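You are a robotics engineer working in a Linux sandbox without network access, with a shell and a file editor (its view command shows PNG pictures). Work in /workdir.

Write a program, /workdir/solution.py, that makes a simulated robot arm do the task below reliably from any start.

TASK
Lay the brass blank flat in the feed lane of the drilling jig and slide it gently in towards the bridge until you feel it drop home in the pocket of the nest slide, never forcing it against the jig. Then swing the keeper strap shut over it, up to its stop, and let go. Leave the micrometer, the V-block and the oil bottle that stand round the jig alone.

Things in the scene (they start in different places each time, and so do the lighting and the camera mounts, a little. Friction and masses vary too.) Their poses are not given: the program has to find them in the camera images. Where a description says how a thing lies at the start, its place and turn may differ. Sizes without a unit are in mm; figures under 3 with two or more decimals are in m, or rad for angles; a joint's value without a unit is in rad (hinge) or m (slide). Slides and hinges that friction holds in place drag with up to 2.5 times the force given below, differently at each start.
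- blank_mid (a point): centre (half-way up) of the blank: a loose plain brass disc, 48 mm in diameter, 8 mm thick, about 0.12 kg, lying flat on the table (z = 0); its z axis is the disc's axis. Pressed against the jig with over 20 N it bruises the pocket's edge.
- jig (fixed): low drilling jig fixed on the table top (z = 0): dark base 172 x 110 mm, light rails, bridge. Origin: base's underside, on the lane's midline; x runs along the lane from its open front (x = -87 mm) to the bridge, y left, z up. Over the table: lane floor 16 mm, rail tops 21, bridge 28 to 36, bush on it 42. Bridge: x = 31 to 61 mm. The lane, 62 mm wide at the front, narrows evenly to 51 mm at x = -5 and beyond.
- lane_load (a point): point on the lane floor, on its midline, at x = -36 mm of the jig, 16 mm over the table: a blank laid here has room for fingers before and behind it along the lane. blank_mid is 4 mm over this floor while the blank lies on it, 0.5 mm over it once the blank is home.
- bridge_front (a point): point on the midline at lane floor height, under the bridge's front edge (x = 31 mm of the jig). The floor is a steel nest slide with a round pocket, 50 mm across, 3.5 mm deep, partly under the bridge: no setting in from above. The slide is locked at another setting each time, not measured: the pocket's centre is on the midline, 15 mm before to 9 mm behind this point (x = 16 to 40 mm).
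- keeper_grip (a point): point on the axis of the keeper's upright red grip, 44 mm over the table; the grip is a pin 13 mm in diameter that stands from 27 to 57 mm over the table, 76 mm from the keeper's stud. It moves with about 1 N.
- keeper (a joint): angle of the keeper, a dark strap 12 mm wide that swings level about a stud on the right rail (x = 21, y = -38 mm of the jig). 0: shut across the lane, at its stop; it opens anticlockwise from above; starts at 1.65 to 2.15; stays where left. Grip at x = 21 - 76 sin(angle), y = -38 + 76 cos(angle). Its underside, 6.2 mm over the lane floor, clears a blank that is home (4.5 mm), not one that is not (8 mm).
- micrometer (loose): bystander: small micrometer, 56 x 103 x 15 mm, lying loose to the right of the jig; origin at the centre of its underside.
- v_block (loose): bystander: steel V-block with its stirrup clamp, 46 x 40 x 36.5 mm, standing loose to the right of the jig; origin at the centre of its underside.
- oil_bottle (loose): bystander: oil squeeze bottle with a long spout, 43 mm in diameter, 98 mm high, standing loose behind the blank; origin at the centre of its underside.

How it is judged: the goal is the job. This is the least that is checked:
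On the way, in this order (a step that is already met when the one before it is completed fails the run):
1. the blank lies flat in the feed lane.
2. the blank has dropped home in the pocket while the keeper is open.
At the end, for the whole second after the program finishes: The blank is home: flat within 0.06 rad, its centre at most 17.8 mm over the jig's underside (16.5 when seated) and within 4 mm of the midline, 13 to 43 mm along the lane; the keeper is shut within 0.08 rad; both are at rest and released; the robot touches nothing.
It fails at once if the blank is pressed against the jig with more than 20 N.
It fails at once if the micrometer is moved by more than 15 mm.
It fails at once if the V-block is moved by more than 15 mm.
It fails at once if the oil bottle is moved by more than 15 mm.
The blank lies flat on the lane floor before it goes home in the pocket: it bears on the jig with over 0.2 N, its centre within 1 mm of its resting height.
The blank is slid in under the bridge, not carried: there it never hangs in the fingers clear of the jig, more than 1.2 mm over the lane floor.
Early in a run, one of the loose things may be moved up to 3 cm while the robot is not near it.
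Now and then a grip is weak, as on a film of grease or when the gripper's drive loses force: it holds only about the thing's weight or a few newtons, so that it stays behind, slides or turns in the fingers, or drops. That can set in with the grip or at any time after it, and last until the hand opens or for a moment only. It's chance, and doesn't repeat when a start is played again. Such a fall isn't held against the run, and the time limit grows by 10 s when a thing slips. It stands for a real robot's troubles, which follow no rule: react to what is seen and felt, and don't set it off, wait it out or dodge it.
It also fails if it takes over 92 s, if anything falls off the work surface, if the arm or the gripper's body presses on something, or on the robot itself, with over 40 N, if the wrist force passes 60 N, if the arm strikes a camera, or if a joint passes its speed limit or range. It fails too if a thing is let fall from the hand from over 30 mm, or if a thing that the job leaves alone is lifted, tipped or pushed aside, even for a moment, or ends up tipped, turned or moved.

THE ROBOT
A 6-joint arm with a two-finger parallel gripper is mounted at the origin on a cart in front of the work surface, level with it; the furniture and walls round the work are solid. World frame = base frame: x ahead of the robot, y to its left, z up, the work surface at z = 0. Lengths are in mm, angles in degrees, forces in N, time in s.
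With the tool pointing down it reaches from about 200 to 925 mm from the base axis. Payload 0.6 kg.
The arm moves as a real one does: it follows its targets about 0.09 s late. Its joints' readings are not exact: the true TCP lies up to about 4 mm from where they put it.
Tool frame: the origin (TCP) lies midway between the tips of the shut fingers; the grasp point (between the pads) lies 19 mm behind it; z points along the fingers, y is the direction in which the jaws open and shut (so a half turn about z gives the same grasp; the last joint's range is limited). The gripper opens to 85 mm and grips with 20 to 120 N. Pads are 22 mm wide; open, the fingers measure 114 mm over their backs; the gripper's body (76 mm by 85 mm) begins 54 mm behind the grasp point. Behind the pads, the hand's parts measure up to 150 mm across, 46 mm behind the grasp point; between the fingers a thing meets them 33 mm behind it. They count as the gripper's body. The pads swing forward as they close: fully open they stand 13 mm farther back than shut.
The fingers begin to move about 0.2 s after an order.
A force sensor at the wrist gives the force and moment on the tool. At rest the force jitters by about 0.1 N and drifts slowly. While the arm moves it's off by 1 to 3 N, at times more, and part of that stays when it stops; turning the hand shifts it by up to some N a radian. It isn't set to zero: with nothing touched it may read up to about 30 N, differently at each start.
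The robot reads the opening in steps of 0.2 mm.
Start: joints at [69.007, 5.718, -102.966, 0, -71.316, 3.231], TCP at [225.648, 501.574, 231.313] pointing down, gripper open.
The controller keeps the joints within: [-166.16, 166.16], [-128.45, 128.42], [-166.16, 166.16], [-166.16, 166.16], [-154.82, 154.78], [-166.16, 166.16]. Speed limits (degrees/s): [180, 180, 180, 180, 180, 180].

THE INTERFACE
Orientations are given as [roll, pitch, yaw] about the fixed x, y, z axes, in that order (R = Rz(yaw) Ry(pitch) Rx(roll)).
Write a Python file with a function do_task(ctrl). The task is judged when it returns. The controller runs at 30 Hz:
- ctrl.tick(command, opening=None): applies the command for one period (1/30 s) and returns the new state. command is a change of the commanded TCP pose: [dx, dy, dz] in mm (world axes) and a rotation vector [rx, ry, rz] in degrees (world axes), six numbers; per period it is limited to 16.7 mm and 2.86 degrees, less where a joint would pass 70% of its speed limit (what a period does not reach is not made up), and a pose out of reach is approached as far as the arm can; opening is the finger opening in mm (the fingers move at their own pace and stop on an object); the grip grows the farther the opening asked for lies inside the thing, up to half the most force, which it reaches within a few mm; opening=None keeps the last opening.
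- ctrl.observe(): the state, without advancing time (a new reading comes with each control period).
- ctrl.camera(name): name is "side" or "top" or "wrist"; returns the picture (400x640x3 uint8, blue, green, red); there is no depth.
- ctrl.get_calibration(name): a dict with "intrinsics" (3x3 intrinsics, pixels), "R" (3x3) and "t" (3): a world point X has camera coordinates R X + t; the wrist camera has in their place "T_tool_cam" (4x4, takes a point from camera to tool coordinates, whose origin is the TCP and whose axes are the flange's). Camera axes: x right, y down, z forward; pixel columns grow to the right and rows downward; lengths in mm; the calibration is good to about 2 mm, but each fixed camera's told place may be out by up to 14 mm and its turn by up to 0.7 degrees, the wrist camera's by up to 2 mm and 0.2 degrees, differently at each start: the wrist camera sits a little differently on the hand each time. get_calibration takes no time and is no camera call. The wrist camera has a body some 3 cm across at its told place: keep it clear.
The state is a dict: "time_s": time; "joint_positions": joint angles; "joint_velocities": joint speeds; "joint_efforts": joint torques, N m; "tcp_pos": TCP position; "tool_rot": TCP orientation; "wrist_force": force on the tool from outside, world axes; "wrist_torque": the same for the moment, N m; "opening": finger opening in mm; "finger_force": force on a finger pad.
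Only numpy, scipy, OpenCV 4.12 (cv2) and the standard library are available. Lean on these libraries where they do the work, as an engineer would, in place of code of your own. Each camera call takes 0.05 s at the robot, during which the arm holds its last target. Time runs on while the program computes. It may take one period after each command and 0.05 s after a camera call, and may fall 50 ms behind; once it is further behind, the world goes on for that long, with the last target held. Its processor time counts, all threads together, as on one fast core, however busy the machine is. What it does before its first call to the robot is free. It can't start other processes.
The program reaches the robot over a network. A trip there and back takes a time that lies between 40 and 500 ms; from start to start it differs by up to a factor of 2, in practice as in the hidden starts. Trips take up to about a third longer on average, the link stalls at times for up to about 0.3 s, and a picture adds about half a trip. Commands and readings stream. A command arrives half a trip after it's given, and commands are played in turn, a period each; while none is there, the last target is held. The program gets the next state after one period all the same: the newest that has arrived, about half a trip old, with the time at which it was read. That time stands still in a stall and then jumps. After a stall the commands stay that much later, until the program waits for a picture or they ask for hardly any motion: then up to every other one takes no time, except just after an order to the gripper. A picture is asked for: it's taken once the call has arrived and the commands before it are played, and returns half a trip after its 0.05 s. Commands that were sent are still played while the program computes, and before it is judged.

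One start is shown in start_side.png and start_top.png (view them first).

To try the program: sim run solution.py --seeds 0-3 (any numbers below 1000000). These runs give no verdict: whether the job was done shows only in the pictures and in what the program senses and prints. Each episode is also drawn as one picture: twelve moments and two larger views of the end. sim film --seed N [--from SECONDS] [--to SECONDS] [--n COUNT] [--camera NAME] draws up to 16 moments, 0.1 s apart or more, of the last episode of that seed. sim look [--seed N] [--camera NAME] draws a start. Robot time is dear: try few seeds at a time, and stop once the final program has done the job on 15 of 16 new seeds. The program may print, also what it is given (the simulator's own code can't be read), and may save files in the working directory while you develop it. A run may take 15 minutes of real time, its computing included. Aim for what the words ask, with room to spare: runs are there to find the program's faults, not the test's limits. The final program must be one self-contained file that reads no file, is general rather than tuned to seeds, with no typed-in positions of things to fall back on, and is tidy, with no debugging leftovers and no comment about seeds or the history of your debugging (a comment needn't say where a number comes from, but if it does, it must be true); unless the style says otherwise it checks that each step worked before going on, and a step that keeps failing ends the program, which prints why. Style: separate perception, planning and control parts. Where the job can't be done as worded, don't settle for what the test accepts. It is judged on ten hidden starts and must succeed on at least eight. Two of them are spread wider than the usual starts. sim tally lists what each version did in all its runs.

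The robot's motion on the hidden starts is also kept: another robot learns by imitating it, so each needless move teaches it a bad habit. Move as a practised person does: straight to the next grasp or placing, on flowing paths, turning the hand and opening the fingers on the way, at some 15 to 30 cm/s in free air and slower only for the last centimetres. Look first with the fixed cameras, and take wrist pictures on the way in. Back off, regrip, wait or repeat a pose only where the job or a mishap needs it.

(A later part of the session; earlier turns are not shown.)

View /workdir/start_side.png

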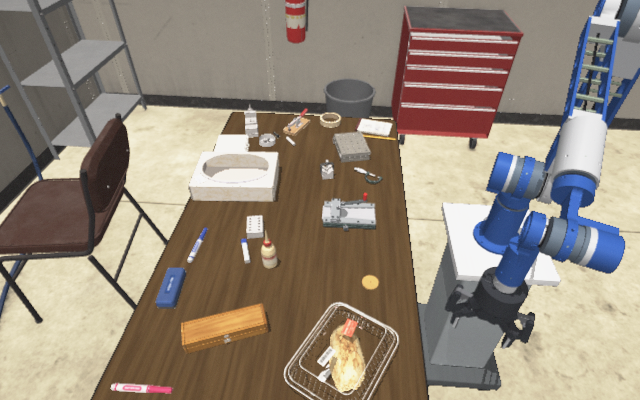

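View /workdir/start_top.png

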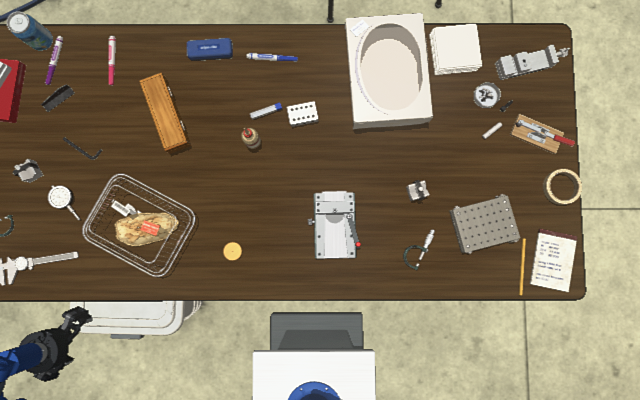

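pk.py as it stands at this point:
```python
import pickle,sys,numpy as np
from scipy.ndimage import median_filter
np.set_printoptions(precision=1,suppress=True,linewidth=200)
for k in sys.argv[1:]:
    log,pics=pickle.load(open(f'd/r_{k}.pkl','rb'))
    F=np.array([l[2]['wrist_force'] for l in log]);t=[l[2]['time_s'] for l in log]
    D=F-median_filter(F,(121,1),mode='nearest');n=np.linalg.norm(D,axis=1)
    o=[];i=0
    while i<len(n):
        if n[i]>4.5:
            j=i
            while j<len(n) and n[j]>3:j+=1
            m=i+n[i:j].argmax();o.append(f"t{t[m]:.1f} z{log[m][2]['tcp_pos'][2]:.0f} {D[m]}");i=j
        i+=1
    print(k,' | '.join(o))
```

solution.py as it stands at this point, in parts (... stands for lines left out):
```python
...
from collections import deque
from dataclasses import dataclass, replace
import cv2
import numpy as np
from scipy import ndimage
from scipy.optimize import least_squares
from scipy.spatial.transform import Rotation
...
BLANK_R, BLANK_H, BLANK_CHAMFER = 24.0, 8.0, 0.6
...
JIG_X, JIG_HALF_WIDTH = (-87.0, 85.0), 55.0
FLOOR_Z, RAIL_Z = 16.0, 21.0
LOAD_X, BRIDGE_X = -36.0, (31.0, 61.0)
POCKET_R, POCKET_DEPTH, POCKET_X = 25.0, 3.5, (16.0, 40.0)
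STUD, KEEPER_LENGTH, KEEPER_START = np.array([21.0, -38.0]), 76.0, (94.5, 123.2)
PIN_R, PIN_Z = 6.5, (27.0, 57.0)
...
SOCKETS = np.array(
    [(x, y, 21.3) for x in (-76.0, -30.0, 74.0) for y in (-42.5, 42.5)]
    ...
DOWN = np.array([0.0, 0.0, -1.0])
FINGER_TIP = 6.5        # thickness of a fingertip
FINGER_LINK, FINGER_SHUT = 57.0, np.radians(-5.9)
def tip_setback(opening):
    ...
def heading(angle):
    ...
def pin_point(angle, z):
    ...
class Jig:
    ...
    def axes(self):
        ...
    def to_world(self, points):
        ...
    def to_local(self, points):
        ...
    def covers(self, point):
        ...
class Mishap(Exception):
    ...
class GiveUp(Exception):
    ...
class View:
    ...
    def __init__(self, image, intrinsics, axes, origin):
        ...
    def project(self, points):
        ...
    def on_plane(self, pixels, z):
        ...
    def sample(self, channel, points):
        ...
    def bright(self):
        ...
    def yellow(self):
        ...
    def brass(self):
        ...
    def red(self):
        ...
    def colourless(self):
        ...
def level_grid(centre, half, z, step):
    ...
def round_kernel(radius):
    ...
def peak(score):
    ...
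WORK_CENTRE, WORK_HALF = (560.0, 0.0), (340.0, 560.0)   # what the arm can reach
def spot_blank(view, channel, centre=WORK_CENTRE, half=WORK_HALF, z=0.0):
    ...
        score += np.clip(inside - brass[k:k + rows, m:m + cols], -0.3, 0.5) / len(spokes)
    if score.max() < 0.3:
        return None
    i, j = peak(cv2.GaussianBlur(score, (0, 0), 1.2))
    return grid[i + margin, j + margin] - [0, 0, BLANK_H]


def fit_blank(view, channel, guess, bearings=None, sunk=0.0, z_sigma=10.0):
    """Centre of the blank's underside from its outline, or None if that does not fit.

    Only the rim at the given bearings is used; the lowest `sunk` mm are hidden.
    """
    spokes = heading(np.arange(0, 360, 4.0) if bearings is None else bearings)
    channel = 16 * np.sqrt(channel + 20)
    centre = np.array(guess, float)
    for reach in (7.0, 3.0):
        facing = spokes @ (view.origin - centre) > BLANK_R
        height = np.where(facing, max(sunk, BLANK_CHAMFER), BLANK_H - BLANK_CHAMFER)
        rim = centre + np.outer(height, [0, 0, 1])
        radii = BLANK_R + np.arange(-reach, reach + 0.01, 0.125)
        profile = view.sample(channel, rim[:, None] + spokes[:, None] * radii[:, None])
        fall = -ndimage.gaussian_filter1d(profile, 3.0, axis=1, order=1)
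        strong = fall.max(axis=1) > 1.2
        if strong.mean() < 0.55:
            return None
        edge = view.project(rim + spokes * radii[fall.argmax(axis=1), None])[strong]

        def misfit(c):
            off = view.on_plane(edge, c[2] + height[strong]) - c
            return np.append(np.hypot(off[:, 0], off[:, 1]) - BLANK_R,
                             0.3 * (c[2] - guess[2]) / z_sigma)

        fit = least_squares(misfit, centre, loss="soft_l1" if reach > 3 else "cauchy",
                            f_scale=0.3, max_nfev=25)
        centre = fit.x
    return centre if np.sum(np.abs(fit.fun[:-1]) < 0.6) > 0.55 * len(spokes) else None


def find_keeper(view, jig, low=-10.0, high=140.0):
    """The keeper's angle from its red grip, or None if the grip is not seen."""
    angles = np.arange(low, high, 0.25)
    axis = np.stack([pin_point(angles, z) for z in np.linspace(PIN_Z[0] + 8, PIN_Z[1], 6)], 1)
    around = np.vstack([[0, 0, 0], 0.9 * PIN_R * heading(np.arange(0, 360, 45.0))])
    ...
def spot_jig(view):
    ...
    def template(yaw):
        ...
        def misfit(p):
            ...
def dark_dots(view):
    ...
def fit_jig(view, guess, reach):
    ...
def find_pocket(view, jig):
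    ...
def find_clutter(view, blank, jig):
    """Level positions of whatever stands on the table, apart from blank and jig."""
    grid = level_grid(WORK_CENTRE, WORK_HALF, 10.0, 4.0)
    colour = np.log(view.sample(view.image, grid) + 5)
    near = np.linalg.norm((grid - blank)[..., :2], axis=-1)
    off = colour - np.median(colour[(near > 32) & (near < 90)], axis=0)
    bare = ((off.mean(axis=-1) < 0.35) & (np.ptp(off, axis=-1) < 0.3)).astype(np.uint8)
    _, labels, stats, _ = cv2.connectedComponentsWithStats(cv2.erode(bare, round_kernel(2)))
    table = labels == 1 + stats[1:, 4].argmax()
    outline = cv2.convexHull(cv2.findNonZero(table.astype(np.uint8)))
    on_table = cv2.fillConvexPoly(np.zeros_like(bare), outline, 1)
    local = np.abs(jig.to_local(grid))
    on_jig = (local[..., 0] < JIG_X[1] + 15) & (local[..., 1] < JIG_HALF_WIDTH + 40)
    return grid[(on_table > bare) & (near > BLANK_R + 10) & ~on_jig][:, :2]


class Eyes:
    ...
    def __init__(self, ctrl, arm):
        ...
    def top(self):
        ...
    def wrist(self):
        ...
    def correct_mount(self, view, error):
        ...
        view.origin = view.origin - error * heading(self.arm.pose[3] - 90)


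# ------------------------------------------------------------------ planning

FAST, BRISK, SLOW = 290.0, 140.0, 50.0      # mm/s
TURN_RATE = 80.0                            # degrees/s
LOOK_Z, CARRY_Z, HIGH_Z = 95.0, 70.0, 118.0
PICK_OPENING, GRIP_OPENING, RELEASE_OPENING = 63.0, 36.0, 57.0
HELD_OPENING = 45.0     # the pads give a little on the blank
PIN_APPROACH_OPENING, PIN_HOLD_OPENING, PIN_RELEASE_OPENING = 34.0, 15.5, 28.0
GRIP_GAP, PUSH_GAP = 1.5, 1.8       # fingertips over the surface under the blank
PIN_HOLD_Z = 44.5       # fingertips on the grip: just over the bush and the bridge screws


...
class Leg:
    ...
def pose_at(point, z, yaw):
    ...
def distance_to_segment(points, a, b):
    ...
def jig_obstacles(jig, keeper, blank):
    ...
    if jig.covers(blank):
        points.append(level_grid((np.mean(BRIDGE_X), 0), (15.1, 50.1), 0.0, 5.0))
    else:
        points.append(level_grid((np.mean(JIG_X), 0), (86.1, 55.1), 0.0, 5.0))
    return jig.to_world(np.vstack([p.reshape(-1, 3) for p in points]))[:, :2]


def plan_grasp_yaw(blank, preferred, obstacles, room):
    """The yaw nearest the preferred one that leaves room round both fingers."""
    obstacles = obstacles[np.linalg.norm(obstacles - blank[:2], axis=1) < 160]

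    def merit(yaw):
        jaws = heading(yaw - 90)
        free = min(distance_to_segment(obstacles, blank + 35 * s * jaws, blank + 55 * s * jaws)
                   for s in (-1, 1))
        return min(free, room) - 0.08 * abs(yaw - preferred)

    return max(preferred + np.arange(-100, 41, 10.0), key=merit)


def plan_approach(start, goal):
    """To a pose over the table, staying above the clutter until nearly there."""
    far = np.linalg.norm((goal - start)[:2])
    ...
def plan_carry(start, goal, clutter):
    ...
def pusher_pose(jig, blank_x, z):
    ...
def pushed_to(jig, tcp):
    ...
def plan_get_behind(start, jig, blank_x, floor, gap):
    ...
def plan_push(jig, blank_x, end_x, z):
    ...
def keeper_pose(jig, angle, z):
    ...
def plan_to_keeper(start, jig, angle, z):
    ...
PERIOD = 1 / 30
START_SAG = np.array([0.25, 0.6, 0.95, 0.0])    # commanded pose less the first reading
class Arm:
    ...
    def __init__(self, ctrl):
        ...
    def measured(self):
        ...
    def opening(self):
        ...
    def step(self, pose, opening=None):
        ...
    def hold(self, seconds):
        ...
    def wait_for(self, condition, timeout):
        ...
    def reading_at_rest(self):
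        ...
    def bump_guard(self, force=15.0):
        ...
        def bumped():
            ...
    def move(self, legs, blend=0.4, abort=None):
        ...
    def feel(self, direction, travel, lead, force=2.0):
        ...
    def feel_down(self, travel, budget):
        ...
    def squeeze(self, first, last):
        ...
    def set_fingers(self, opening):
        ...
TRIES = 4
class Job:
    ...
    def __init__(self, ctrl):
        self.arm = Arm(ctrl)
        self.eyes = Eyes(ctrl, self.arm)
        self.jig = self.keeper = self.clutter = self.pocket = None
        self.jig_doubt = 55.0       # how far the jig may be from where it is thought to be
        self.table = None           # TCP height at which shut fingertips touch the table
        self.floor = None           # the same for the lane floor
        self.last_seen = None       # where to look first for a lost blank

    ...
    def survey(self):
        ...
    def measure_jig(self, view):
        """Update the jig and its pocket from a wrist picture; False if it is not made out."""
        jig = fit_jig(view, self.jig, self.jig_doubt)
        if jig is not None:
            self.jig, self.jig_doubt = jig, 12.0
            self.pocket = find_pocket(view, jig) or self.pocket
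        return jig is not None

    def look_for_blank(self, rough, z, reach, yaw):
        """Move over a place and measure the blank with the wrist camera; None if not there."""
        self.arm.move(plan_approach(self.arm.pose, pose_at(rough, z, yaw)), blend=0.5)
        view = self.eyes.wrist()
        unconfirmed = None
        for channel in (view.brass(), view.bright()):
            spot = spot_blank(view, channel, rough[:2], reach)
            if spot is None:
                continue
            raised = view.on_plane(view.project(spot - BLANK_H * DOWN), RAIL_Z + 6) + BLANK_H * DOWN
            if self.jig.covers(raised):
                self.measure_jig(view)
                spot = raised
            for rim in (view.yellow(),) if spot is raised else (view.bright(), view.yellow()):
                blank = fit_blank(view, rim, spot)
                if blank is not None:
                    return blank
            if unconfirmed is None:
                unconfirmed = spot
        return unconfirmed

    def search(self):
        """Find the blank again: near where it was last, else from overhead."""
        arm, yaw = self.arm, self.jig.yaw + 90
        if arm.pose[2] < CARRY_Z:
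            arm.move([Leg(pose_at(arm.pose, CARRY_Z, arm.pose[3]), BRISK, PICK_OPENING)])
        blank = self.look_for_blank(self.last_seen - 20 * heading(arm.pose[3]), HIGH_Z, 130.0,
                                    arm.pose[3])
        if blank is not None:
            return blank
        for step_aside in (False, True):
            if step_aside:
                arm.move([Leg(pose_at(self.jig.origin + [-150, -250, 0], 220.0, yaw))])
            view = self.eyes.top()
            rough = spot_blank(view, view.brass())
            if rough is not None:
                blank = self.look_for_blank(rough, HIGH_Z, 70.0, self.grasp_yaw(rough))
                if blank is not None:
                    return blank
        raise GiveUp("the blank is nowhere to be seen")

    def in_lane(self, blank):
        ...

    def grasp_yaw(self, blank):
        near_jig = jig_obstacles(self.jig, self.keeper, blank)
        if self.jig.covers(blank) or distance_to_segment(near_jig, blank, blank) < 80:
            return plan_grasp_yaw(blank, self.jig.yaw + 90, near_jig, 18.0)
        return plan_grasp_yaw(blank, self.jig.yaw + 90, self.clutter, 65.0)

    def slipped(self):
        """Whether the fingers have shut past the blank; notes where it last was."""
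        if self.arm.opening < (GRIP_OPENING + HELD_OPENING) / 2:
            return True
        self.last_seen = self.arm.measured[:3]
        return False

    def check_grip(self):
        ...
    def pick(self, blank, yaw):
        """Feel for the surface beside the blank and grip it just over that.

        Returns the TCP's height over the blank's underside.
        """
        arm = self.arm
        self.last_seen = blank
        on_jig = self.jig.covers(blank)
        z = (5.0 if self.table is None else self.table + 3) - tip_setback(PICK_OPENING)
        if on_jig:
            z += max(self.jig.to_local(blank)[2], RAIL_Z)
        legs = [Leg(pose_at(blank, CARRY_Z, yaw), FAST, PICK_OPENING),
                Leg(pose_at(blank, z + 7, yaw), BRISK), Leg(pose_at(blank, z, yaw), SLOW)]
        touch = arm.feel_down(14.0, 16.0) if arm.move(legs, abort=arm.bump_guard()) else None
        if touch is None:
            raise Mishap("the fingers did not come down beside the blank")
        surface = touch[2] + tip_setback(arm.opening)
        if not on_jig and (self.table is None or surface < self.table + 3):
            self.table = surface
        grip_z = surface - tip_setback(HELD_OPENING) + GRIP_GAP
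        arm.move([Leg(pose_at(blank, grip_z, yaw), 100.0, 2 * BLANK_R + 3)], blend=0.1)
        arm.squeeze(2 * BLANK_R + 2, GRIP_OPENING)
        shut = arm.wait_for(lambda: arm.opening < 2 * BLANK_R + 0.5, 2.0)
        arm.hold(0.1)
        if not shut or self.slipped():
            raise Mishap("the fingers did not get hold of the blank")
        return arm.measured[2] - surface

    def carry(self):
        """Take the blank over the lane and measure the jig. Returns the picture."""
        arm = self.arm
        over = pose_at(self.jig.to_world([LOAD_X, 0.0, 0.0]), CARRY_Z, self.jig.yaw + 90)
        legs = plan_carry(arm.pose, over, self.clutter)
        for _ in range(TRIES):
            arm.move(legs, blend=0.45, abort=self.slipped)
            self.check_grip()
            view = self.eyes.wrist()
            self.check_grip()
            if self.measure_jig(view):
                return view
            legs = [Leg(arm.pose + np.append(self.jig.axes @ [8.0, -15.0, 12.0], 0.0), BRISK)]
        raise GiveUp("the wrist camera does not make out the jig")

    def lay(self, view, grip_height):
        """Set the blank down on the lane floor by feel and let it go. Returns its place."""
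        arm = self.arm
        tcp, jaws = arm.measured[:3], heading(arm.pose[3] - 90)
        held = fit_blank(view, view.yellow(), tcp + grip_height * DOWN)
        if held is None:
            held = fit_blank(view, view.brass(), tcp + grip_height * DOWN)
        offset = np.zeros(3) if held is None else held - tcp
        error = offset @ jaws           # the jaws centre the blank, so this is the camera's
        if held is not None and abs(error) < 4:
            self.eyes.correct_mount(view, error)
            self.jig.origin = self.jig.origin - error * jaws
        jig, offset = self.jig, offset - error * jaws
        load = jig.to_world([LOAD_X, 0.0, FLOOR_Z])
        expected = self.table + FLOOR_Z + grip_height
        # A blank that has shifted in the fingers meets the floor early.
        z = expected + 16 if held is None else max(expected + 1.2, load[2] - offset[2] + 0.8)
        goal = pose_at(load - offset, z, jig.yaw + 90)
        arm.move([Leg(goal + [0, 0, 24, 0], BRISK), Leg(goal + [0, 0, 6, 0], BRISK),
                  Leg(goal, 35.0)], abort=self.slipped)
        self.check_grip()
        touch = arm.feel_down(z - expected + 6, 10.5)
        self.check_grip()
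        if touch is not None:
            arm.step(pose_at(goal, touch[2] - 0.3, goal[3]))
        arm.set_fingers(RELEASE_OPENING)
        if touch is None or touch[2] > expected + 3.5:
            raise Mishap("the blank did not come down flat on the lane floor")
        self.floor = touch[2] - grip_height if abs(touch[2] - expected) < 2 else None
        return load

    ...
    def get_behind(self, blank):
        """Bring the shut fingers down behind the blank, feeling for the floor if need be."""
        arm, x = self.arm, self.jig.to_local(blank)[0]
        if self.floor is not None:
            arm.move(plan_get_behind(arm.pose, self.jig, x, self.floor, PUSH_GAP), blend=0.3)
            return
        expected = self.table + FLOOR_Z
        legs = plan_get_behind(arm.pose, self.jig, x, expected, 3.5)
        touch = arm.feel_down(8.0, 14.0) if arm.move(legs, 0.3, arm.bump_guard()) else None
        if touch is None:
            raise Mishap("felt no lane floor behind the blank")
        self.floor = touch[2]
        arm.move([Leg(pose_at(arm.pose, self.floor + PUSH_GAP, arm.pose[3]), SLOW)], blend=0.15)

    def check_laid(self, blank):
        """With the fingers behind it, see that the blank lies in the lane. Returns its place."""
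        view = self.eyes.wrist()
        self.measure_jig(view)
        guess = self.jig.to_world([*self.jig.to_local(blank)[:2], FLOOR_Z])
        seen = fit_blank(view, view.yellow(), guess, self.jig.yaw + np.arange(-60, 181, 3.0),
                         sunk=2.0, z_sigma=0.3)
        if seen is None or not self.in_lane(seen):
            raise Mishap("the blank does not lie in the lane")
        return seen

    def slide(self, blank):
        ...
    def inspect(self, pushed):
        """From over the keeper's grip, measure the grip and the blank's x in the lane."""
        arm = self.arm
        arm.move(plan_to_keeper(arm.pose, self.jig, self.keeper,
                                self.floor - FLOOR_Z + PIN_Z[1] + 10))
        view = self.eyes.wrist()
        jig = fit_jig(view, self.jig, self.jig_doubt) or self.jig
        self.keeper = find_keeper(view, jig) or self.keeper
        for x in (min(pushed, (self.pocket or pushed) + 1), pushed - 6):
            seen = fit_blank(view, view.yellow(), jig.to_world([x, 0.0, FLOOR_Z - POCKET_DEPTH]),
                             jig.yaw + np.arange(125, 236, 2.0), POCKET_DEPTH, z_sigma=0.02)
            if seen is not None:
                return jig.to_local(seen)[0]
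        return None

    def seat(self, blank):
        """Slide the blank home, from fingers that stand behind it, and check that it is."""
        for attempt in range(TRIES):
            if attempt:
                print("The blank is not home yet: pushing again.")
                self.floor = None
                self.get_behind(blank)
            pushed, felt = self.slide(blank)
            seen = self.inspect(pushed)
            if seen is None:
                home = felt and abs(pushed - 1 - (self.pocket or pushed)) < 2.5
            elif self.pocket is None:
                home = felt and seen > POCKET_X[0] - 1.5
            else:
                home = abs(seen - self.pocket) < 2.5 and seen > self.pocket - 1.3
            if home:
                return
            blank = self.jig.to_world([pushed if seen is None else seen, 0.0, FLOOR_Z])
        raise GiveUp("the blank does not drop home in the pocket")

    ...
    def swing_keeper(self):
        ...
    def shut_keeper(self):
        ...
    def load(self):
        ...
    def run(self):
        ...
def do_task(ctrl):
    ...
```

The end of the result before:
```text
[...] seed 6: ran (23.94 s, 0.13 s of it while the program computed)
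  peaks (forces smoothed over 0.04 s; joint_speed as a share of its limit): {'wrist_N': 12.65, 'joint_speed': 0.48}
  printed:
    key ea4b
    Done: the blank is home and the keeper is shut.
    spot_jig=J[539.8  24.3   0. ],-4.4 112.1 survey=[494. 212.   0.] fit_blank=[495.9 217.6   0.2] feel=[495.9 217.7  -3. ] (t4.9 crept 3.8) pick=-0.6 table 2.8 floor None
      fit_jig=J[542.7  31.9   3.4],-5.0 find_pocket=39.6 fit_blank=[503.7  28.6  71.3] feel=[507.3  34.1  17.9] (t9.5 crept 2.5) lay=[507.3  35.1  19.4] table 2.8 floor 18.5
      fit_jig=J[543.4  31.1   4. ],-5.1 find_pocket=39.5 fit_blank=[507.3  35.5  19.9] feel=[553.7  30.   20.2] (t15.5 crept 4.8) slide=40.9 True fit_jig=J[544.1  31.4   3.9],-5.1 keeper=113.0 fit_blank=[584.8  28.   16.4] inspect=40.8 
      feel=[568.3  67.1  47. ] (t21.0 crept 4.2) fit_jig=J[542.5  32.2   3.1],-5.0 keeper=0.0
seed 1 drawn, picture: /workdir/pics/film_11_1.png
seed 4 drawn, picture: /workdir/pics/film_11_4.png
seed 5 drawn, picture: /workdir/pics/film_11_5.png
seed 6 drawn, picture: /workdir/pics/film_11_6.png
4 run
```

```bash
cd /workdir; python3 pk.py a442 625b 6176 ea4b; python3 - <<'E'
s=open('solution.py').read()
s=s.replace("home = abs(seen - self.pocket) < 2.5 and seen > self.pocket - 1.3","home = -0.5 < seen - self.pocket < 3.5      # against the far wall: 1")
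open('solution.py','w').write(s)
E
cat > inj.txt <<'E'

_do2 = do_task
def do_task(ctrl):
    st=dict(job=None,held=False,n=None)
    op=Job.pick
    def pick(self,*a):
        r=op(self,*a); st['job']=self; st['held']=True; return r
    Job.pick=pick
    class C:
        def __getattr__(s,n): return getattr(ctrl,n)
        def tick(s,c,o=None):
            j=st['job']
            if j is not None and st['n'] is None:
                p=j.arm.pose; l=j.jig.to_local(p[:3])
                if WHEN: st['n']=0
            if st['n'] is not None:
                st['n']+=1
                if st['n']==1: o=56
                if st['n']==6: o=36
            return ctrl.tick(c,o)
    _do2(C())
E
mk(){ cat solution.py rec.txt inj.txt | sed "s/if WHEN:/if $1:/" > inj.py; sim run inj.py --seeds $2 | grep -v drawn; }
mk "True" 7; mk "l[1]<190" 8; mk "l[1]<75" 9; mk "p[2]<66 and abs(l[1])<8" 10
```

```text
a442 t5.6 z-3 [-4.5 -0.9 12.8] | t6.0 z2 [-1.9 -0.6  5.9] | t10.7 z18 [-2.   0.3  8.2] | t16.6 z20 [-4.6 -1.2  3.2] | t22.3 z47 [-6.6 -0.7  6.6]
625b t5.9 z-3 [-4.1 -1.6 13.7] | t11.2 z18 [-1.4  0.4  8.2] | t17.5 z20 [-5.5  0.4  3.9] | t21.3 z47 [3.3 3.1 0.5] | t23.3 z47 [-6.2  1.1  4.5]
6176 t5.4 z-3 [-4.2 -1.9 12.2] | t11.0 z18 [-1.4  0.2  8.4] | t16.6 z20 [-5.7  0.1  4. ] | t22.0 z47 [-6.7 -0.1  4.8]
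ea4b t5.2 z-3 [-3.8 -1.8 12.4] | t9.7 z18 [-1.9  0.2  8.8] | t15.8 z20 [-5.6  0.1  4.2] | t21.4 z47 [-6.8  1.3  4.6]
seed 7: ran (29.94 s, 0.11 s of it while the program computed)
  peaks (forces smoothed over 0.04 s; joint_speed as a share of its limit): {'wrist_N': 14.37, 'joint_speed': 0.49}
  printed:
    key d8f6
    Trying again: the blank slipped from the fingers.
    Done: the blank is home and the keeper is shut.
    spot_jig=J[497.8 -33.1   0. ],-9.1 120.7 survey=[436. 234.   0.] fit_blank=[432.8 237.2   1.9] feel=[432.8 237.3  -3.3] (t4.9 crept 3.9) pick=-0.6 table 2.5 floor None
      fit_blank=[416.8 229.3   1.1] feel=[416.8 229.4  -3.4] (t10.8 crept 4.5) pick=-0.5 table 2.4 floor None
      fit_jig=J[494.9 -31.2   2.5],-10.1 find_pocket=23.2 fit_blank=[460.6 -26.7  70.1] feel=[461.1 -25.3  17.8] (t16.0 crept 2.6) lay=[461.  -25.2  18.5] table 2.4 floor 18.3
      fit_jig=J[496.4 -32.3   2.8],-10.1 find_pocket=23.0 fit_blank=[461.1 -24.7  18.8] feel=[490.4 -31.3  19.9] (t21.6 crept 4.9) slide=24.4 True fit_jig=J[497.2 -32.    2.4],-10.2 keeper=119.8 fit_blank=[521.3 -36.2  14.9] inspect=24.4 
      feel=[524.6   1.5  46.9] (t27.0 crept 4.3) fit_jig=J[495.8 -31.    2.1],-10.1 keeper=-0.1
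1 run
seed 8: ran (33.61 s, 0.1 s of it while the program computed)
  peaks (forces smoothed over 0.04 s; joint_speed as a share of its limit): {'wrist_N': 13.95, 'joint_speed': 0.48}
  printed:
    key 1a11
    Trying again: the blank slipped from the fingers.
    Done: the blank is home and the keeper is shut.
    spot_jig=J[574.2 -64.8   0. ],10.5 106.3 survey=[458. 222.   0.] fit_blank=[471.4 231.3   0.8] feel=[471.5 231.4  -3.1] (t5.5 crept 3.7) pick=-0.6 table 2.7 floor None
      fit_blank=[498.   44.    0.9] feel=[498.   44.1  -3.1] (t13.1 crept 4.6) pick=-0.7 table 2.6 floor None
      fit_jig=J[575.  -57.4   3. ],9.0 find_pocket=36.7 fit_blank=[537.  -71.5  69.8] feel=[541.2 -62.7  18.2] (t18.2 crept 3.2) lay=[541.2 -62.8  19. ] table 2.6 floor 18.9
      fit_jig=J[576.6 -58.1   3.5],9.0 find_pocket=36.7 fit_blank=[541.1 -62.3  19.5] feel=[584.1 -57.   20.5] (t24.7 crept 4.9) slide=38.1 True fit_jig=J[576.8 -57.6   2.7],9.0 keeper=106.0 fit_blank=[614.3 -51.5  15.2] inspect=38.0 
      feel=[591.9 -17.   47.5] (t30.5 crept 4.1) fit_jig=J[575.3 -56.1   2.5],9.1 keeper=-0.1
1 run
seed 9: ran (27.17 s, 0.11 s of it while the program computed)
  peaks (forces smoothed over 0.04 s; joint_speed as a share of its limit): {'wrist_N': 14.75, 'joint_speed': 0.49}
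  printed:
    key 9fbf
    Trying again: the blank slipped from the fingers.
    Done: the blank is home and the keeper is shut.
    spot_jig=J[498.6 -92.4   0. ],8.6 122.1 survey=[600. 262.   0.] fit_blank=[602.3 266.2   2. ] feel=[602.5 266.4  -2.3] (t5.2 crept 3.2) pick=-0.9 table 3.5 floor None
      fit_jig=J[484.3 -97.7   2.7],8.7 find_pocket=33.3 fit_blank=[473.3 -99.4  17.6] feel=[ 436.2 -105.1   18.2] (t13.9 crept 6.1) fit_jig=J[484.6 -99.1   3.3],8.7 find_pocket=33.0 fit_blank=[ 475.7 -104.2   13.3] feel=[488.7 -98.3  19.8] (t18.2 crept 5.1) slide=34.6 True fit_jig=J[486.  -98.5   2.6],8.8 keeper=121.0 fit_blank=[519.9 -93.6  15.1] inspect=34.2 
      feel=[500.5 -58.1  46.8] (t24.1 crept 4.5) fit_jig=J[484.2 -98.7   2.3],8.8 keeper=0.1
1 run
seed 10: ran (30.85 s, 0.09 s of it while the program computed)
  peaks (forces smoothed over 0.04 s; joint_speed as a share of its limit): {'wrist_N': 40.03, 'joint_speed': 0.48}
  printed:
    key 12ec
    Trying again: the blank slipped from the fingers.
    Done: the blank is home and the keeper is shut.
    spot_jig=J[ 501.3 -156.4    0. ],-12.6 100.7 survey=[460. 268.   0.] fit_blank=[457.6 264.8   0.6] feel=[457.6 264.8  -3.2] (t5.4 crept 3.9) pick=-0.7 table 2.6 floor None
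      fit_jig=J[ 502.  -164.1    1.3],-12.7 find_pocket=28.0 fit_blank=[ 464.2 -148.    69.6] feel=[ 472.5 -158.    25. ] (t12.2 crept 0.0) fit_jig=J[ 504.2 -164.5    1.1],-12.8 find_pocket=28.1 fit_blank=[ 470.8 -154.5   16.7] feel=[ 433.7 -148.5   18.2] (t17.5 crept 5.2) fit_jig=J[ 504.  -165.3    1.9],-12.8 find_pocket=28.1 fit_blank=[ 470.6 -154.9   17.8] feel=[ 502.9 -165.1   19.8] (t21.9 crept 4.7) slide=29.3 True fit_jig=J[ 503.3 -164.     1.5],-12.8 keeper=98.8 fit_blank=[ 532.  -170.2   14. ] inspect=29.3 
      feel=[ 533.6 -133.    46.8] (t27.7 crept 4.2) fit_jig=J[ 504.  -161.9    0.9],-12.8 keeper=0.0
1 run
```

```bash
cd /workdir; python3 - <<'E'
import pickle,cv2,numpy as np
g=lambda k,i:pickle.load(open(f'd/r_{k}.pkl','rb'))[1][i][1]
ims=[g('9fbf',2),g('9fbf',3),g('1a11',2),g('d8f6',2),g('625b',1),g('625b',2)]
cv2.imwrite('m.png',np.vstack([np.hstack(ims[i:i+2]) for i in range(0,len(ims),2)]))
E
python3 pk.py 9fbf 12ec 1a11
```

View /workdir/m.png

```text
9fbf t5.5 z-2 [-3.5 -1.  10.3] | t14.3 z18 [-3.8  1.6 14.1] | t18.6 z20 [-5.5  0.   4. ] | t24.5 z47 [-6.8  0.3  8.1]
12ec t5.8 z-3 [-4.  -1.2 13.3] | t10.4 z24 [-6.3  2.4 30.4] | t17.8 z18 [-3.2  1.4 12.9] | t22.3 z20 [-6.1  0.   3.4] | t28.2 z47 [-6.3  2.3  6.6]
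1a11 t5.9 z-3 [-3.8 -1.2 11.8] | t13.4 z-3 [-4.7  0.2 13.5] | t13.8 z1 [-1.5  0.   7.7] | t18.5 z18 [-1.6 -0.   8.1] | t25.0 z20 [-4.2 -1.5  3.5] | t25.4 z28 [ 4.2  0.3 -1.5] | t30.9 z47 [-6.8 -0.   6.5]
```

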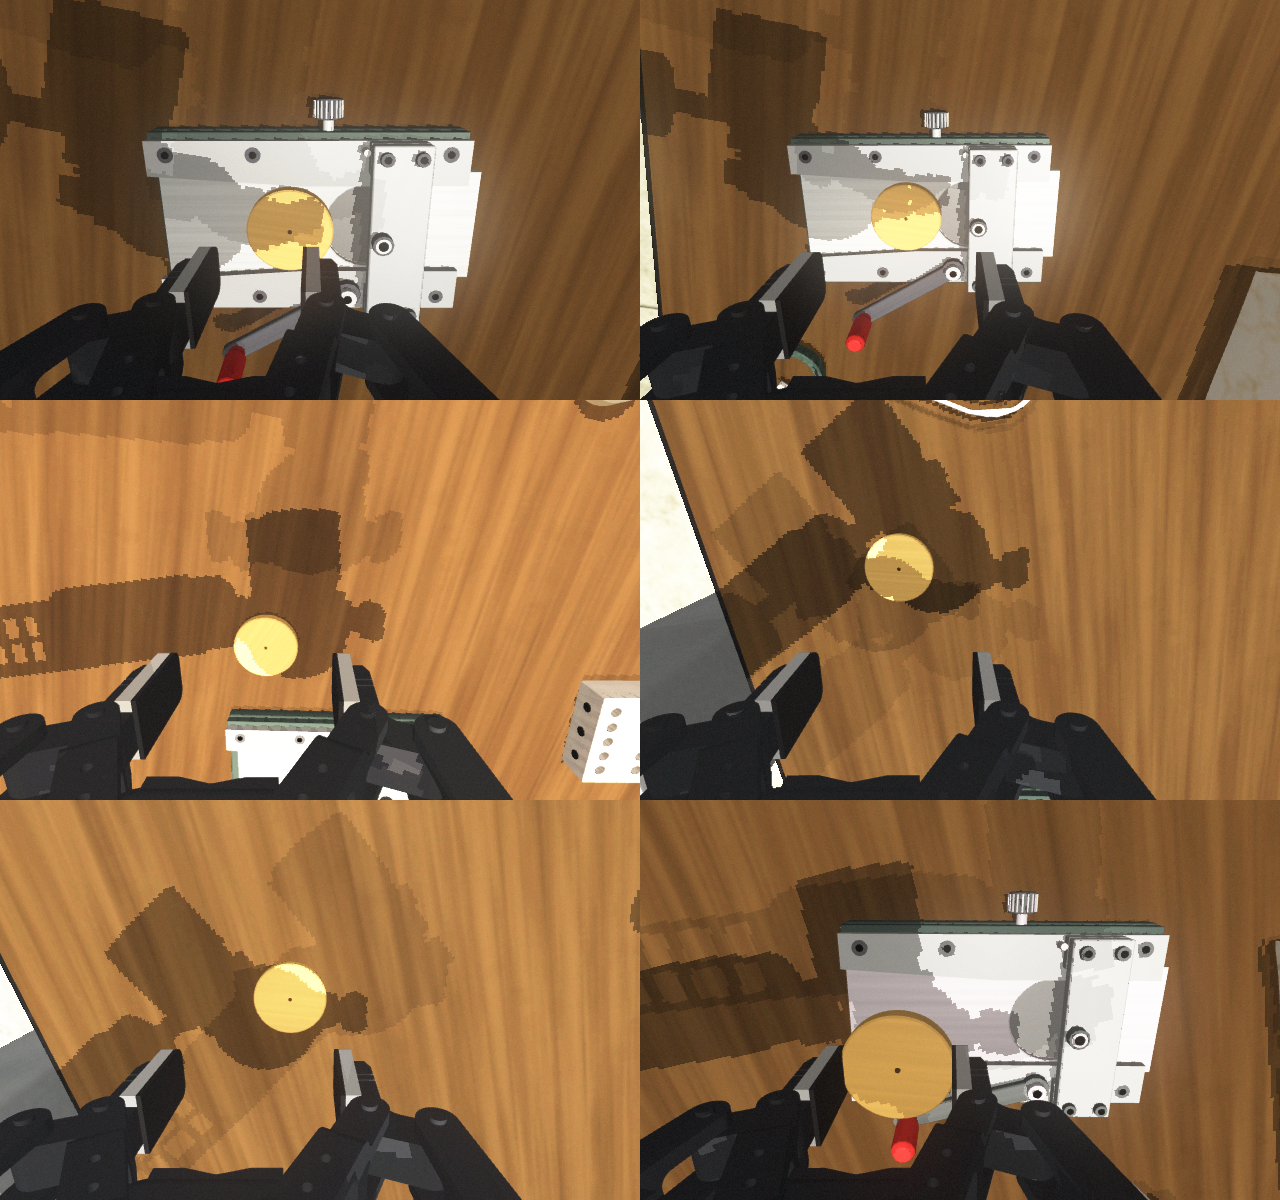

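```bash
cd /workdir; python3 - <<'E'
s=open('solution.py').read()
def rep(a,b):
    global s
    assert s.count(a)==1,(s.count(a),a)
    s=s.replace(a,b)
rep("sunk=0.0, z_sigma=10.0):","sunk=0.0, height_known=False):")
rep('''        def misfit(c):
            off = view.on_plane(edge, c[2] + height[strong]) - c
            return np.append(np.hypot(off[:, 0], off[:, 1]) - BLANK_R,
                             0.3 * (c[2] - guess[2]) / z_sigma)

        fit = least_squares(misfit, centre, loss="soft_l1" if reach > 3 else "cauchy",
                            f_scale=0.3, max_nfev=25)
        centre = fit.x
    return centre if np.sum(np.abs(fit.fun[:-1]) < 0.6) > 0.55 * len(spokes) else None
''','''        def misfit(c):
            z = guess[2] if height_known else c[2]
            off = view.on_plane(edge, z + height[strong])[:, :2] - c[:2]
            return np.linalg.norm(off, axis=1) - BLANK_R

        fit = least_squares(misfit, centre[:2] if height_known else centre, f_scale=0.3,
                            loss="soft_l1" if reach > 3 else "cauchy", max_nfev=25)
        centre[:len(fit.x)] = fit.x
    fits = np.sum(np.abs(fit.fun) < 0.7) > 0.55 * len(spokes)
    return centre if fits and abs(centre[2] - guess[2]) < 25 else None
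''')
rep("sunk=2.0, z_sigma=0.3)","sunk=2.0, height_known=True)")
rep("POCKET_DEPTH, z_sigma=0.02)","POCKET_DEPTH, height_known=True)")
rep("63.0, 36.0, 57.0","63.0, 39.0, 57.0")
rep('''        # A blank that has shifted in the fingers meets the floor early.
        z = expected + 16 if held is None else max(expected + 1.2, load[2] - offset[2] + 0.8)
''','''        # The last stretch is felt: a blank that slides in the fingers meets the floor early.
        z = expected + 16 if held is None else max(expected + 7, load[2] - offset[2] + 1.5)
''')
rep('''        arm.move([Leg(goal + [0, 0, 24, 0], BRISK), Leg(goal + [0, 0, 6, 0], BRISK),
                  Leg(goal, 35.0)], abort=self.slipped)''','''        arm.move([Leg(goal + [0, 0, 18, 0], BRISK), Leg(goal + [0, 0, 5, 0], BRISK),
                  Leg(goal, SLOW)], abort=self.slipped)''')
rep("z - expected + 6, 10.5)","z - expected + 6, 13.0)")
rep("arm.feel_down(14.0, 16.0)","arm.feel_down(14.0, 13.0 if on_jig else 16.0)")
rep('''        touch = arm.feel_down(14.0, 13.0 if on_jig else 16.0) if arm.move(legs, abort=arm.bump_guard()) else None
''','''        arrived = arm.move(legs, abort=arm.bump_guard())
        touch = arm.feel_down(14.0, 13.0 if on_jig else 16.0) if arrived else None
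''')
rep('''        touch = arm.feel_down(8.0, 14.0) if arm.move(legs, 0.3, arm.bump_guard()) else None
''','''        arrived = arm.move(legs, blend=0.3, abort=arm.bump_guard())
        touch = arm.feel_down(8.0, 13.0) if arrived else None
''')
rep('''        if not shut or self.slipped():
''','''        if not shut or self.slipped():
            arm.set_fingers(PICK_OPENING)
''')
rep('''    return max(preferred + np.arange(-100, 41, 10.0), key=merit)''','''    yaws = preferred + np.arange(-130, 41, 10.0)
    return max(yaws[yaws < np.degrees(np.arctan2(blank[1], blank[0])) + WRIST_RANGE], key=merit)''')
rep("LOOK_Z, CARRY_Z","WRIST_RANGE = 158.0                         # of the last joint, with a margin\nLOOK_Z, CARRY_Z")
rep("arm, yaw = self.arm, self.jig.yaw + 90","arm = self.arm")
rep("220.0, yaw))","220.0, 45.0))")
open('solution.py','w').write(s)
E
for s in $(seq 100 123); do f=$(sim look --seed $s --camera top | awk '{print $2}'); cp $f d/top_$s.png; done
cat > t4.py <<'E'
import pickle,numpy as np,cv2
import solution as S
from solution import *
np.set_printoptions(precision=0,suppress=True,linewidth=200)
c=pickle.load(open('d/p1.pkl','rb'))[0]['top'];T=[]
for s in range(100,124):
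    im=cv2.imread(f'd/top_{s}.png');v=View(im,c['intrinsics'],c['R'].T,-c['R'].T@c['t'])
    b=spot_blank(v,v.brass());j=spot_jig(v)
    if b is None or j is None: print(s,b,j);T.append(im[90:310,130:450]);continue
    cl=find_clutter(v,b,j[0]);y=plan_grasp_yaw(b,j[0].yaw+90,cl,65)
    print(s,b,j[0].origin,round(j[0].yaw),round(j[1]),round(y-j[0].yaw-90),round(distance_to_segment(cl,b,j[0].to_world([-36,0,0]))))
    P=lambda p:v.project(p).round().astype(np.int32)
    cv2.polylines(im,[P(j[0].to_world([(-87,-55,21),(85,-55,21),(85,55,21),(-87,55,21)]))],False,(0,255,0))
    cv2.polylines(im,[P(np.array([b+46*heading(y-90),b-46*heading(y-90)]))],False,(255,0,0))
    T.append(im[90:310,130:450])
cv2.imwrite('m.png',np.vstack([np.hstack(T[i:i+4]) for i in range(0,24,4)]))
E
python3 t4.py
```

View /workdir/m.png

```text
100 [518. 250.   0.] [ 619. -100.    0.] -16 113 0 98
101 [486. 236.   0.] [594.  57.   0.] 2 122 0 102
102 [462. 212.   0.] [570.  73.   0.] -6 107 0 102
103 [350. 276.   0.] [491. -56.   0.] 12 99 0 121
104 [530. 258.   0.] [554.  27.   0.] -13 116 20 62
105 [526. 182.   0.] [554.  52.   0.] 1 101 0 130
106 [522. 206.   0.] [502. -84.   0.] -2 100 0 116
107 [576. 160.   0.] [ 597. -127.    0.] 9 98 -30 82
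108 [480. 160.   0.] [ 564. -122.    0.] -6 97 0 129
109 [396. 324.   0.] [560. -20.   0.] -8 102 -20 51
110 [404. 182.   0.] [546. -11.   0.] -1 120 0 179
111 [464. 152.   0.] [529.   8.   0.] 6 98 0 164
112 [524. 180.   0.] [575.   5.   0.] -17 108 0 130
113 [560. 200.   0.] [ 611. -144.    0.] 2 124 0 133
114 [506. 104.   0.] [ 585. -185.    0.] 6 114 0 126
115 [534.  96.   0.] [623. -62.   0.] 11 99 0 163
116 [542. 254.   0.] [604.  79.   0.] 13 113 0 106
117 [434. 254.   0.] [553. -22.   0.] -7 102 0 90
118 [554. 220.   0.] [572. 107.   0.] -11 95 0 121
119 [418. 134.   0.] [625. -93.   0.] -11 96 0 159
120 [494. 298.   0.] [513.  40.   0.] 6 110 -20 53
121 [528. 266.   0.] [529.  -1.   0.] 3 117 0 82
122 [490. 286.   0.] [571. -82.   0.] -9 111 0 63
123 [568. 266.   0.] [627.  25.   0.] -11 118 10 75
```

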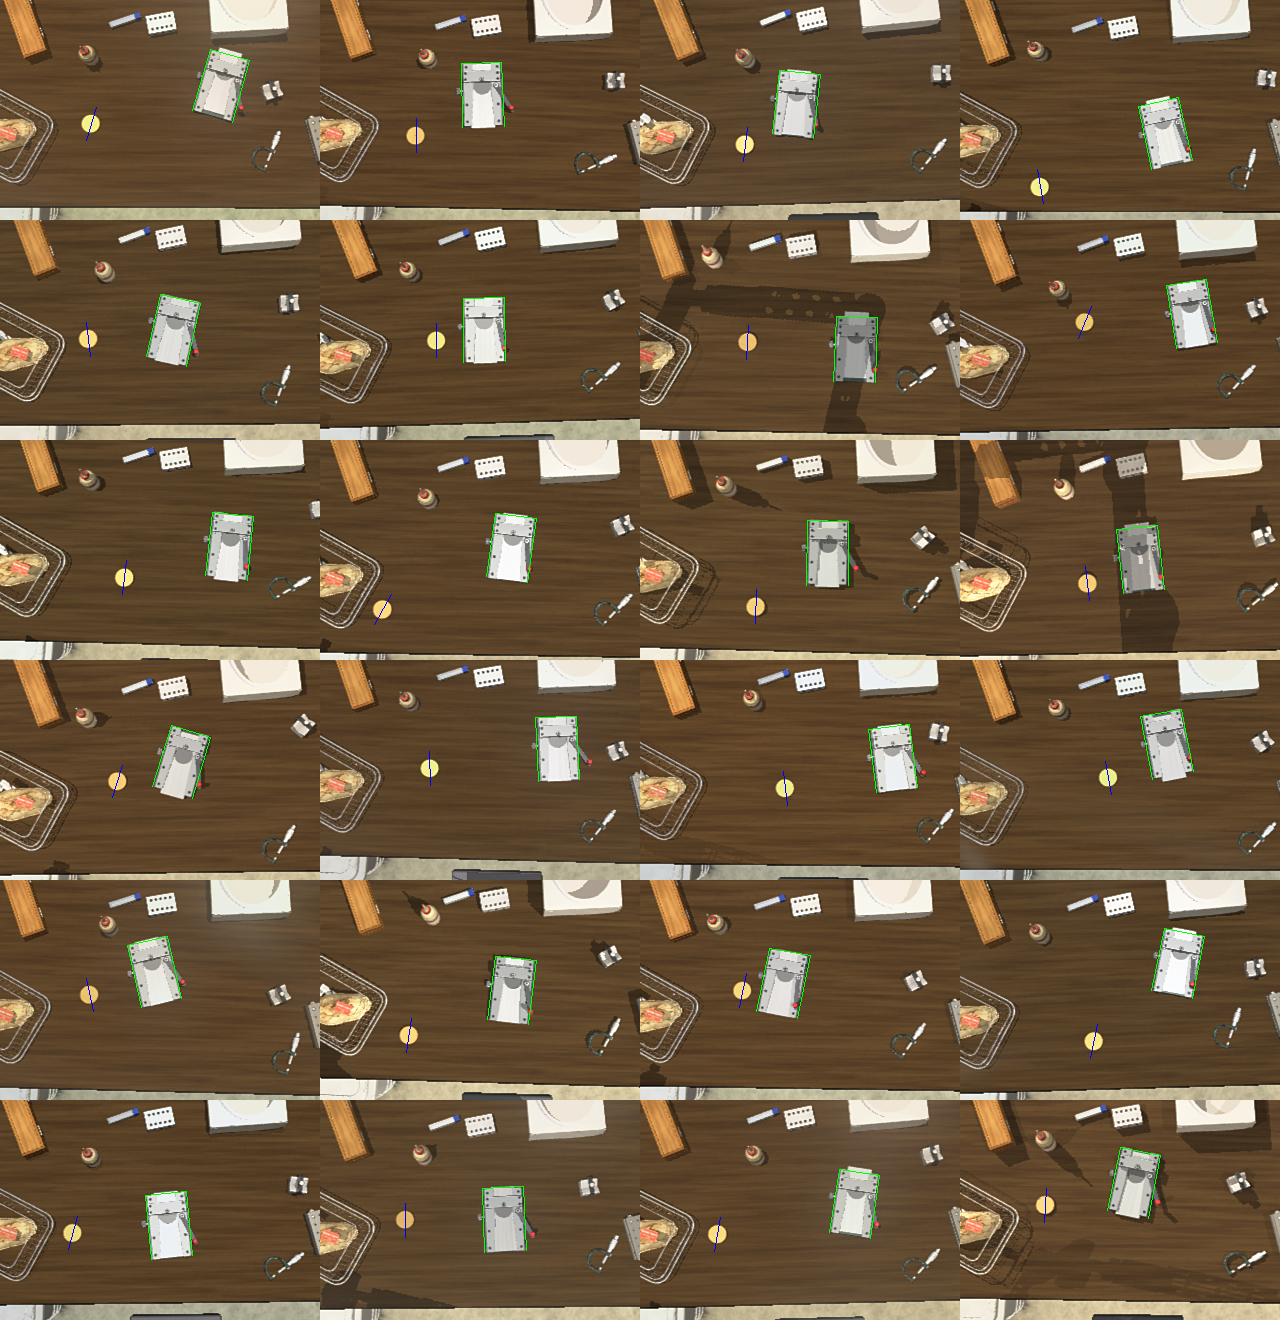

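```bash
cd /workdir; python3 - <<'E'
s=open('solution.py').read()
def rep(a,b):
    global s
    assert s.count(a)==1,(s.count(a),a)
    s=s.replace(a,b)
a=s.index("def plan_grasp_yaw");b=s.index("    yaws = preferred")
s=s[:a]+'''def plan_grasp_yaw(blank, jig, keeper, clutter):
    """The yaw nearest to jaws-along-the-lane that leaves room round both fingers."""
    preferred = jig.yaw + 90
    clutter = clutter[np.linalg.norm(clutter - blank[:2], axis=1) < 160]
    on_jig = jig_obstacles(jig, keeper, blank)

    def merit(yaw):
        jaws = heading(yaw - 90)

        def room(obstacles, enough):
            return min(enough, *(distance_to_segment(obstacles, blank + 33 * s * jaws,
                                                     blank + 52 * s * jaws) for s in (-1, 1)))
        return room(clutter, 65.0) + 4 * room(on_jig, 20.0) - 0.1 * abs(yaw - preferred)

'''+s[b:]
a=s.index("        near_jig = jig_obstacles(self.jig");b=s.index("    def slipped")
s=s[:a]+"        return plan_grasp_yaw(blank, self.jig, self.keeper, self.clutter)\n\n"+s[b:]
rep('''    local = np.abs(jig.to_local(grid))
    on_jig = (local[..., 0] < JIG_X[1] + 15) & (local[..., 1] < JIG_HALF_WIDTH + 40)
''','''    x, y, _ = np.moveaxis(jig.to_local(grid), -1, 0)
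    on_jig = (np.abs(x) < JIG_X[1] + 20) & (y > -JIG_HALF_WIDTH - 40) & (y < JIG_HALF_WIDTH + 24)
''')
rep("        self.jig_doubt = 55.0       # how far the jig may be from where it is thought to be\n","")
rep("fit_jig(view, self.jig, self.jig_doubt)\n        if jig is not None:\n            self.jig, self.jig_doubt = jig, 12.0","fit_jig(view, self.jig, 55.0)\n        if jig is not None:\n            self.jig = jig")
s=s.replace("self.jig_doubt","12.0")
rep('''            if self.jig.covers(raised):
                self.measure_jig(view)
                spot = raised
''','''            if self.jig.covers(raised):
                self.measure_jig(view)
            if self.jig.covers(raised):
                spot = raised
''')
open('solution.py','w').write(s)
E
cat solution.py rec.txt > dev.py; sim run dev.py --seeds 109,118,106 | grep -v drawn
mk(){ cat solution.py rec.txt inj.txt | sed "s/if WHEN:/if $1:/" > inj.py; sim run inj.py --seeds $2 ; }
mk "l[1]<125" 8; mk "l[1]<100" 113; mk "p[2]<66 and abs(l[1])<8" 10
```

```text
seed 109: ran (27.38 s, 0.12 s of it while the program computed)
  peaks (forces smoothed over 0.04 s; joint_speed as a share of its limit): {'wrist_N': 10.48, 'joint_speed': 0.48}
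  printed:
    key c9a3
    Done: the blank is home and the keeper is shut.
    spot_jig=J[557.8 -51.8   0. ],-6.6 101.5 survey=[388. 284.   0.] fit_blank=[395.8 307.6  -0.8] feel=[395.9 307.6  -3.3] (t5.1 crept 3.7) pick=-0.6 table 2.5 floor None
      fit_jig=J[565.9 -30.1   3.1],-6.7 find_pocket=30.2 fit_blank=[523.  -47.4  70.1] feel=[529.5 -26.2  18.1] (t12.6 crept 8.1) lay=[529.5 -25.8  19.1] table 2.5 floor 18.7
      fit_jig=J[564.3 -30.9   3.1],-6.8 find_pocket=30.3 fit_blank=[529.6 -25.4  19.1] feel=[565.4 -31.2  20.3] (t18.7 crept 4.8) slide=31.6 True fit_jig=J[565.5 -31.4   2.5],-6.8 keeper=100.4 fit_blank=[596.9 -34.9  15. ] inspect=31.5 
      feel=[590.2   4.4  47.2] (t24.3 crept 4.0) fit_jig=J[563.2 -30.9   2.2],-6.7 keeper=-0.1
seed 118: ran (27.46 s, 0.17 s of it while the program computed)
  peaks (forces smoothed over 0.04 s; joint_speed as a share of its limit): {'wrist_N': 12.71, 'joint_speed': 0.46}
  printed:
    key df5b
    Done: the blank is home and the keeper is shut.
    spot_jig=J[559.8  86.6   0. ],-10.4 95.3 survey=[540. 200.   0.] fit_blank=[526.7 204.7   0.9] feel=[526.8 204.7  -2.9] (t5.4 crept 3.9) pick=-0.7 table 2.9 floor None
      fit_jig=J[562.5  88.    1.6],-10.7 find_pocket=28.7 fit_blank=[522.6  93.2  68.9] feel=[529.   94.9  18.1] (t12.2 crept 8.6) lay=[528.8  94.3  17.6] table 2.9 floor 18.7
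      fit_jig=J[564.4  86.9   2.1],-10.7 find_pocket=28.5 fit_blank=[529.   94.8  18.1] feel=[563.9  86.9  20.3] (t18.5 crept 5.0) slide=30.0 True fit_jig=J[564.9  86.6   1.7],-10.7 keeper=95.5 fit_blank=[594.2  81.   14.2] inspect=29.8 
      feel=[592.7 120.4  47.3] (t24.2 crept 4.1) fit_jig=J[563.3  87.8   1.1],-10.7 keeper=-0.1
seed 106: ran (28.67 s, 0.11 s of it while the program computed)
  peaks (forces smoothed over 0.04 s; joint_speed as a share of its limit): {'wrist_N': 13.57, 'joint_speed': 0.49}
  printed:
    key 61f2
    Done: the blank is home and the keeper is shut.
    spot_jig=J[ 500.4 -128.6    0. ],-1.3 99.4 survey=[516. 158.   0.] fit_blank=[516.  169.9   1.8] feel=[516.1 169.9  -3. ] (t5.9 crept 3.9) pick=-0.9 table 2.8 floor None
      fit_jig=J[ 503.1 -120.2    2.7],-2.0 find_pocket=39.0 fit_blank=[ 463.6 -128.1   70.2] feel=[ 468.1 -118.5   17.8] (t13.4 crept 8.3) lay=[ 468.  -119.    18.7] table 2.8 floor 18.7
      fit_jig=J[ 503.8 -121.3    3.2],-2.1 find_pocket=38.8 fit_blank=[ 468.1 -118.9   19.2] feel=[ 513.7 -121.8   20.3] (t19.9 crept 5.1) slide=40.4 True fit_jig=J[ 504.5 -121.5    3.2],-2.1 keeper=99.4 fit_blank=[ 544.7 -122.7   15.7] inspect=40.2 
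      feel=[526.8 -84.1  47.2] (t25.6 crept 4.1) fit_jig=J[ 502.9 -120.6    2.1],-2.0 keeper=-0.1
3 run
seed 8: ran (36.41 s, 0.15 s of it while the program computed)
  peaks (forces smoothed over 0.04 s; joint_speed as a share of its limit): {'wrist_N': 12.02, 'joint_speed': 0.48}
  printed:
    key 1a11
    Trying again: the blank slipped from the fingers.
    Done: the blank is home and the keeper is shut.
    spot_jig=J[574.2 -64.8   0. ],10.5 106.3 survey=[458. 222.   0.] fit_blank=[471.4 231.3   0.8] feel=[471.5 231.4  -3.1] (t5.5 crept 3.7) pick=-0.7 table 2.7 floor None
      fit_jig=J[574.5 -57.7   2.3],9.0 find_pocket=36.9 fit_blank=[518.3 -60.   15.3] feel=[518.3 -60.   13. ] (t14.9 crept 9.2) pick=-0.9 table 2.7 floor None
      fit_jig=J[574.8 -57.7   3.2],9.0 find_pocket=36.8 fit_blank=[536.5 -66.1  67.1] feel=[541.8 -60.5  17.7] (t21.6 crept 8.4) lay=[542.  -62.8  19.2] table 2.7 floor 18.6
      fit_jig=J[577.6 -57.8   3.6],9.0 find_pocket=36.7 fit_blank=[542.6 -59.9  19.6] feel=[584.  -56.9  20.3] (t27.6 crept 3.8) slide=37.0 True fit_jig=J[577.1 -58.5   2.7],9.0 keeper=106.0 fit_blank=[614.6 -52.3  15.2] inspect=38.0 
      feel=[592.  -17.   47.2] (t33.1 crept 3.0) fit_jig=J[573.9 -56.6   2. ],9.1 keeper=-0.1
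seed 8 drawn, picture: /workdir/pics/film_19_8.png
1 run
seed 113: ran (33.88 s, 0.14 s of it while the program computed)
  peaks (forces smoothed over 0.04 s; joint_speed as a share of its limit): {'wrist_N': 13.4, 'joint_speed': 0.47}
  printed:
    key a9f9
    Trying again: the blank slipped from the fingers.
    Trying again: the blank did not come down flat on the lane floor.
    Done: the blank is home and the keeper is shut.
    spot_jig=J[ 600.  -156.8    0. ],3.4 125.0 survey=[538. 190.   0.] fit_blank=[524.1 188.    1.5] feel=[524.2 188.2  -2.9] (t5.0 crept 3.9) pick=-0.7 table 2.9 floor None
      fit_jig=J[ 588.2 -161.9    1.9],3.0 find_pocket=26.9 fit_blank=[ 562.1 -157.    16.8] feel=[ 562.1 -157.    18. ] (t12.1 crept 4.4) pick=-0.7 table 2.9 floor None
      fit_jig=J[ 588.3 -162.3    2.8],3.0 find_pocket=27.0 fit_blank=[ 550.7 -164.2   63.9] feel=[ 554.3 -163.7   23.1] (t17.1 crept 5.4) fit_jig=J[ 590.8 -162.1    2.8],3.0 find_pocket=26.8 fit_blank=[ 555.5 -161.6   17.4] feel=[ 518.3 -165.9   18.7] (t22.1 crept 5.0) fit_jig=J[ 590.  -163.     3.7],2.9 find_pocket=26.8 fit_blank=[ 554.7 -161.8   19.7] feel=[ 586.7 -163.2   20.3] (t25.7 crept 3.8) slide=27.2 True fit_jig=J[ 592.4 -163.9    2.1],3.0 keeper=123.2 fit_blank=[ 620.4 -162.1   14.6] inspect=28.1 
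      feel=[ 608.7 -123.9   47. ] (t30.9 crept 3.2) fit_jig=J[ 587.6 -165.7    2.6],3.0 keeper=-0.1
seed 113 drawn, picture: /workdir/pics/film_20_113.png
1 run
seed 10: ran (31.02 s, 0.11 s of it while the program computed)
  peaks (forces smoothed over 0.04 s; joint_speed as a share of its limit): {'wrist_N': 13.63, 'joint_speed': 0.48}
  printed:
    key 12ec
    Trying again: the blank slipped from the fingers.
    Done: the blank is home and the keeper is shut.
    spot_jig=J[ 501.3 -156.4    0. ],-12.6 100.7 survey=[460. 268.   0.] fit_blank=[457.6 264.9   0.7] feel=[457.6 264.9  -3.2] (t5.4 crept 3.9) pick=-0.7 table 2.6 floor None
      fit_jig=J[ 502.  -164.1    1.3],-12.7 find_pocket=28.0 fit_blank=[ 464.2 -148.1   69.6] feel=[ 470.1 -157.    25.3] (t12.1 crept 1.3) fit_jig=J[ 504.2 -164.5    1.2],-12.8 find_pocket=28.2 fit_blank=[ 468.  -153.3   16.5] feel=[ 430.8 -147.8   18.2] (t17.5 crept 5.1) fit_jig=J[ 504.  -165.4    1.8],-12.8 find_pocket=28.1 fit_blank=[ 467.9 -153.7   17.8] feel=[ 502.9 -165.1   19.8] (t22.1 crept 4.7) slide=29.3 True fit_jig=J[ 503.5 -164.1    1.6],-12.8 keeper=98.8 fit_blank=[ 532.1 -170.3   14.1] inspect=29.3 
      feel=[ 533.6 -133.1   46.8] (t27.8 crept 4.2) fit_jig=J[ 503.9 -161.9    0.6],-12.8 keeper=0.0
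seed 10 drawn, picture: /workdir/pics/film_21_10.png
1 run
```

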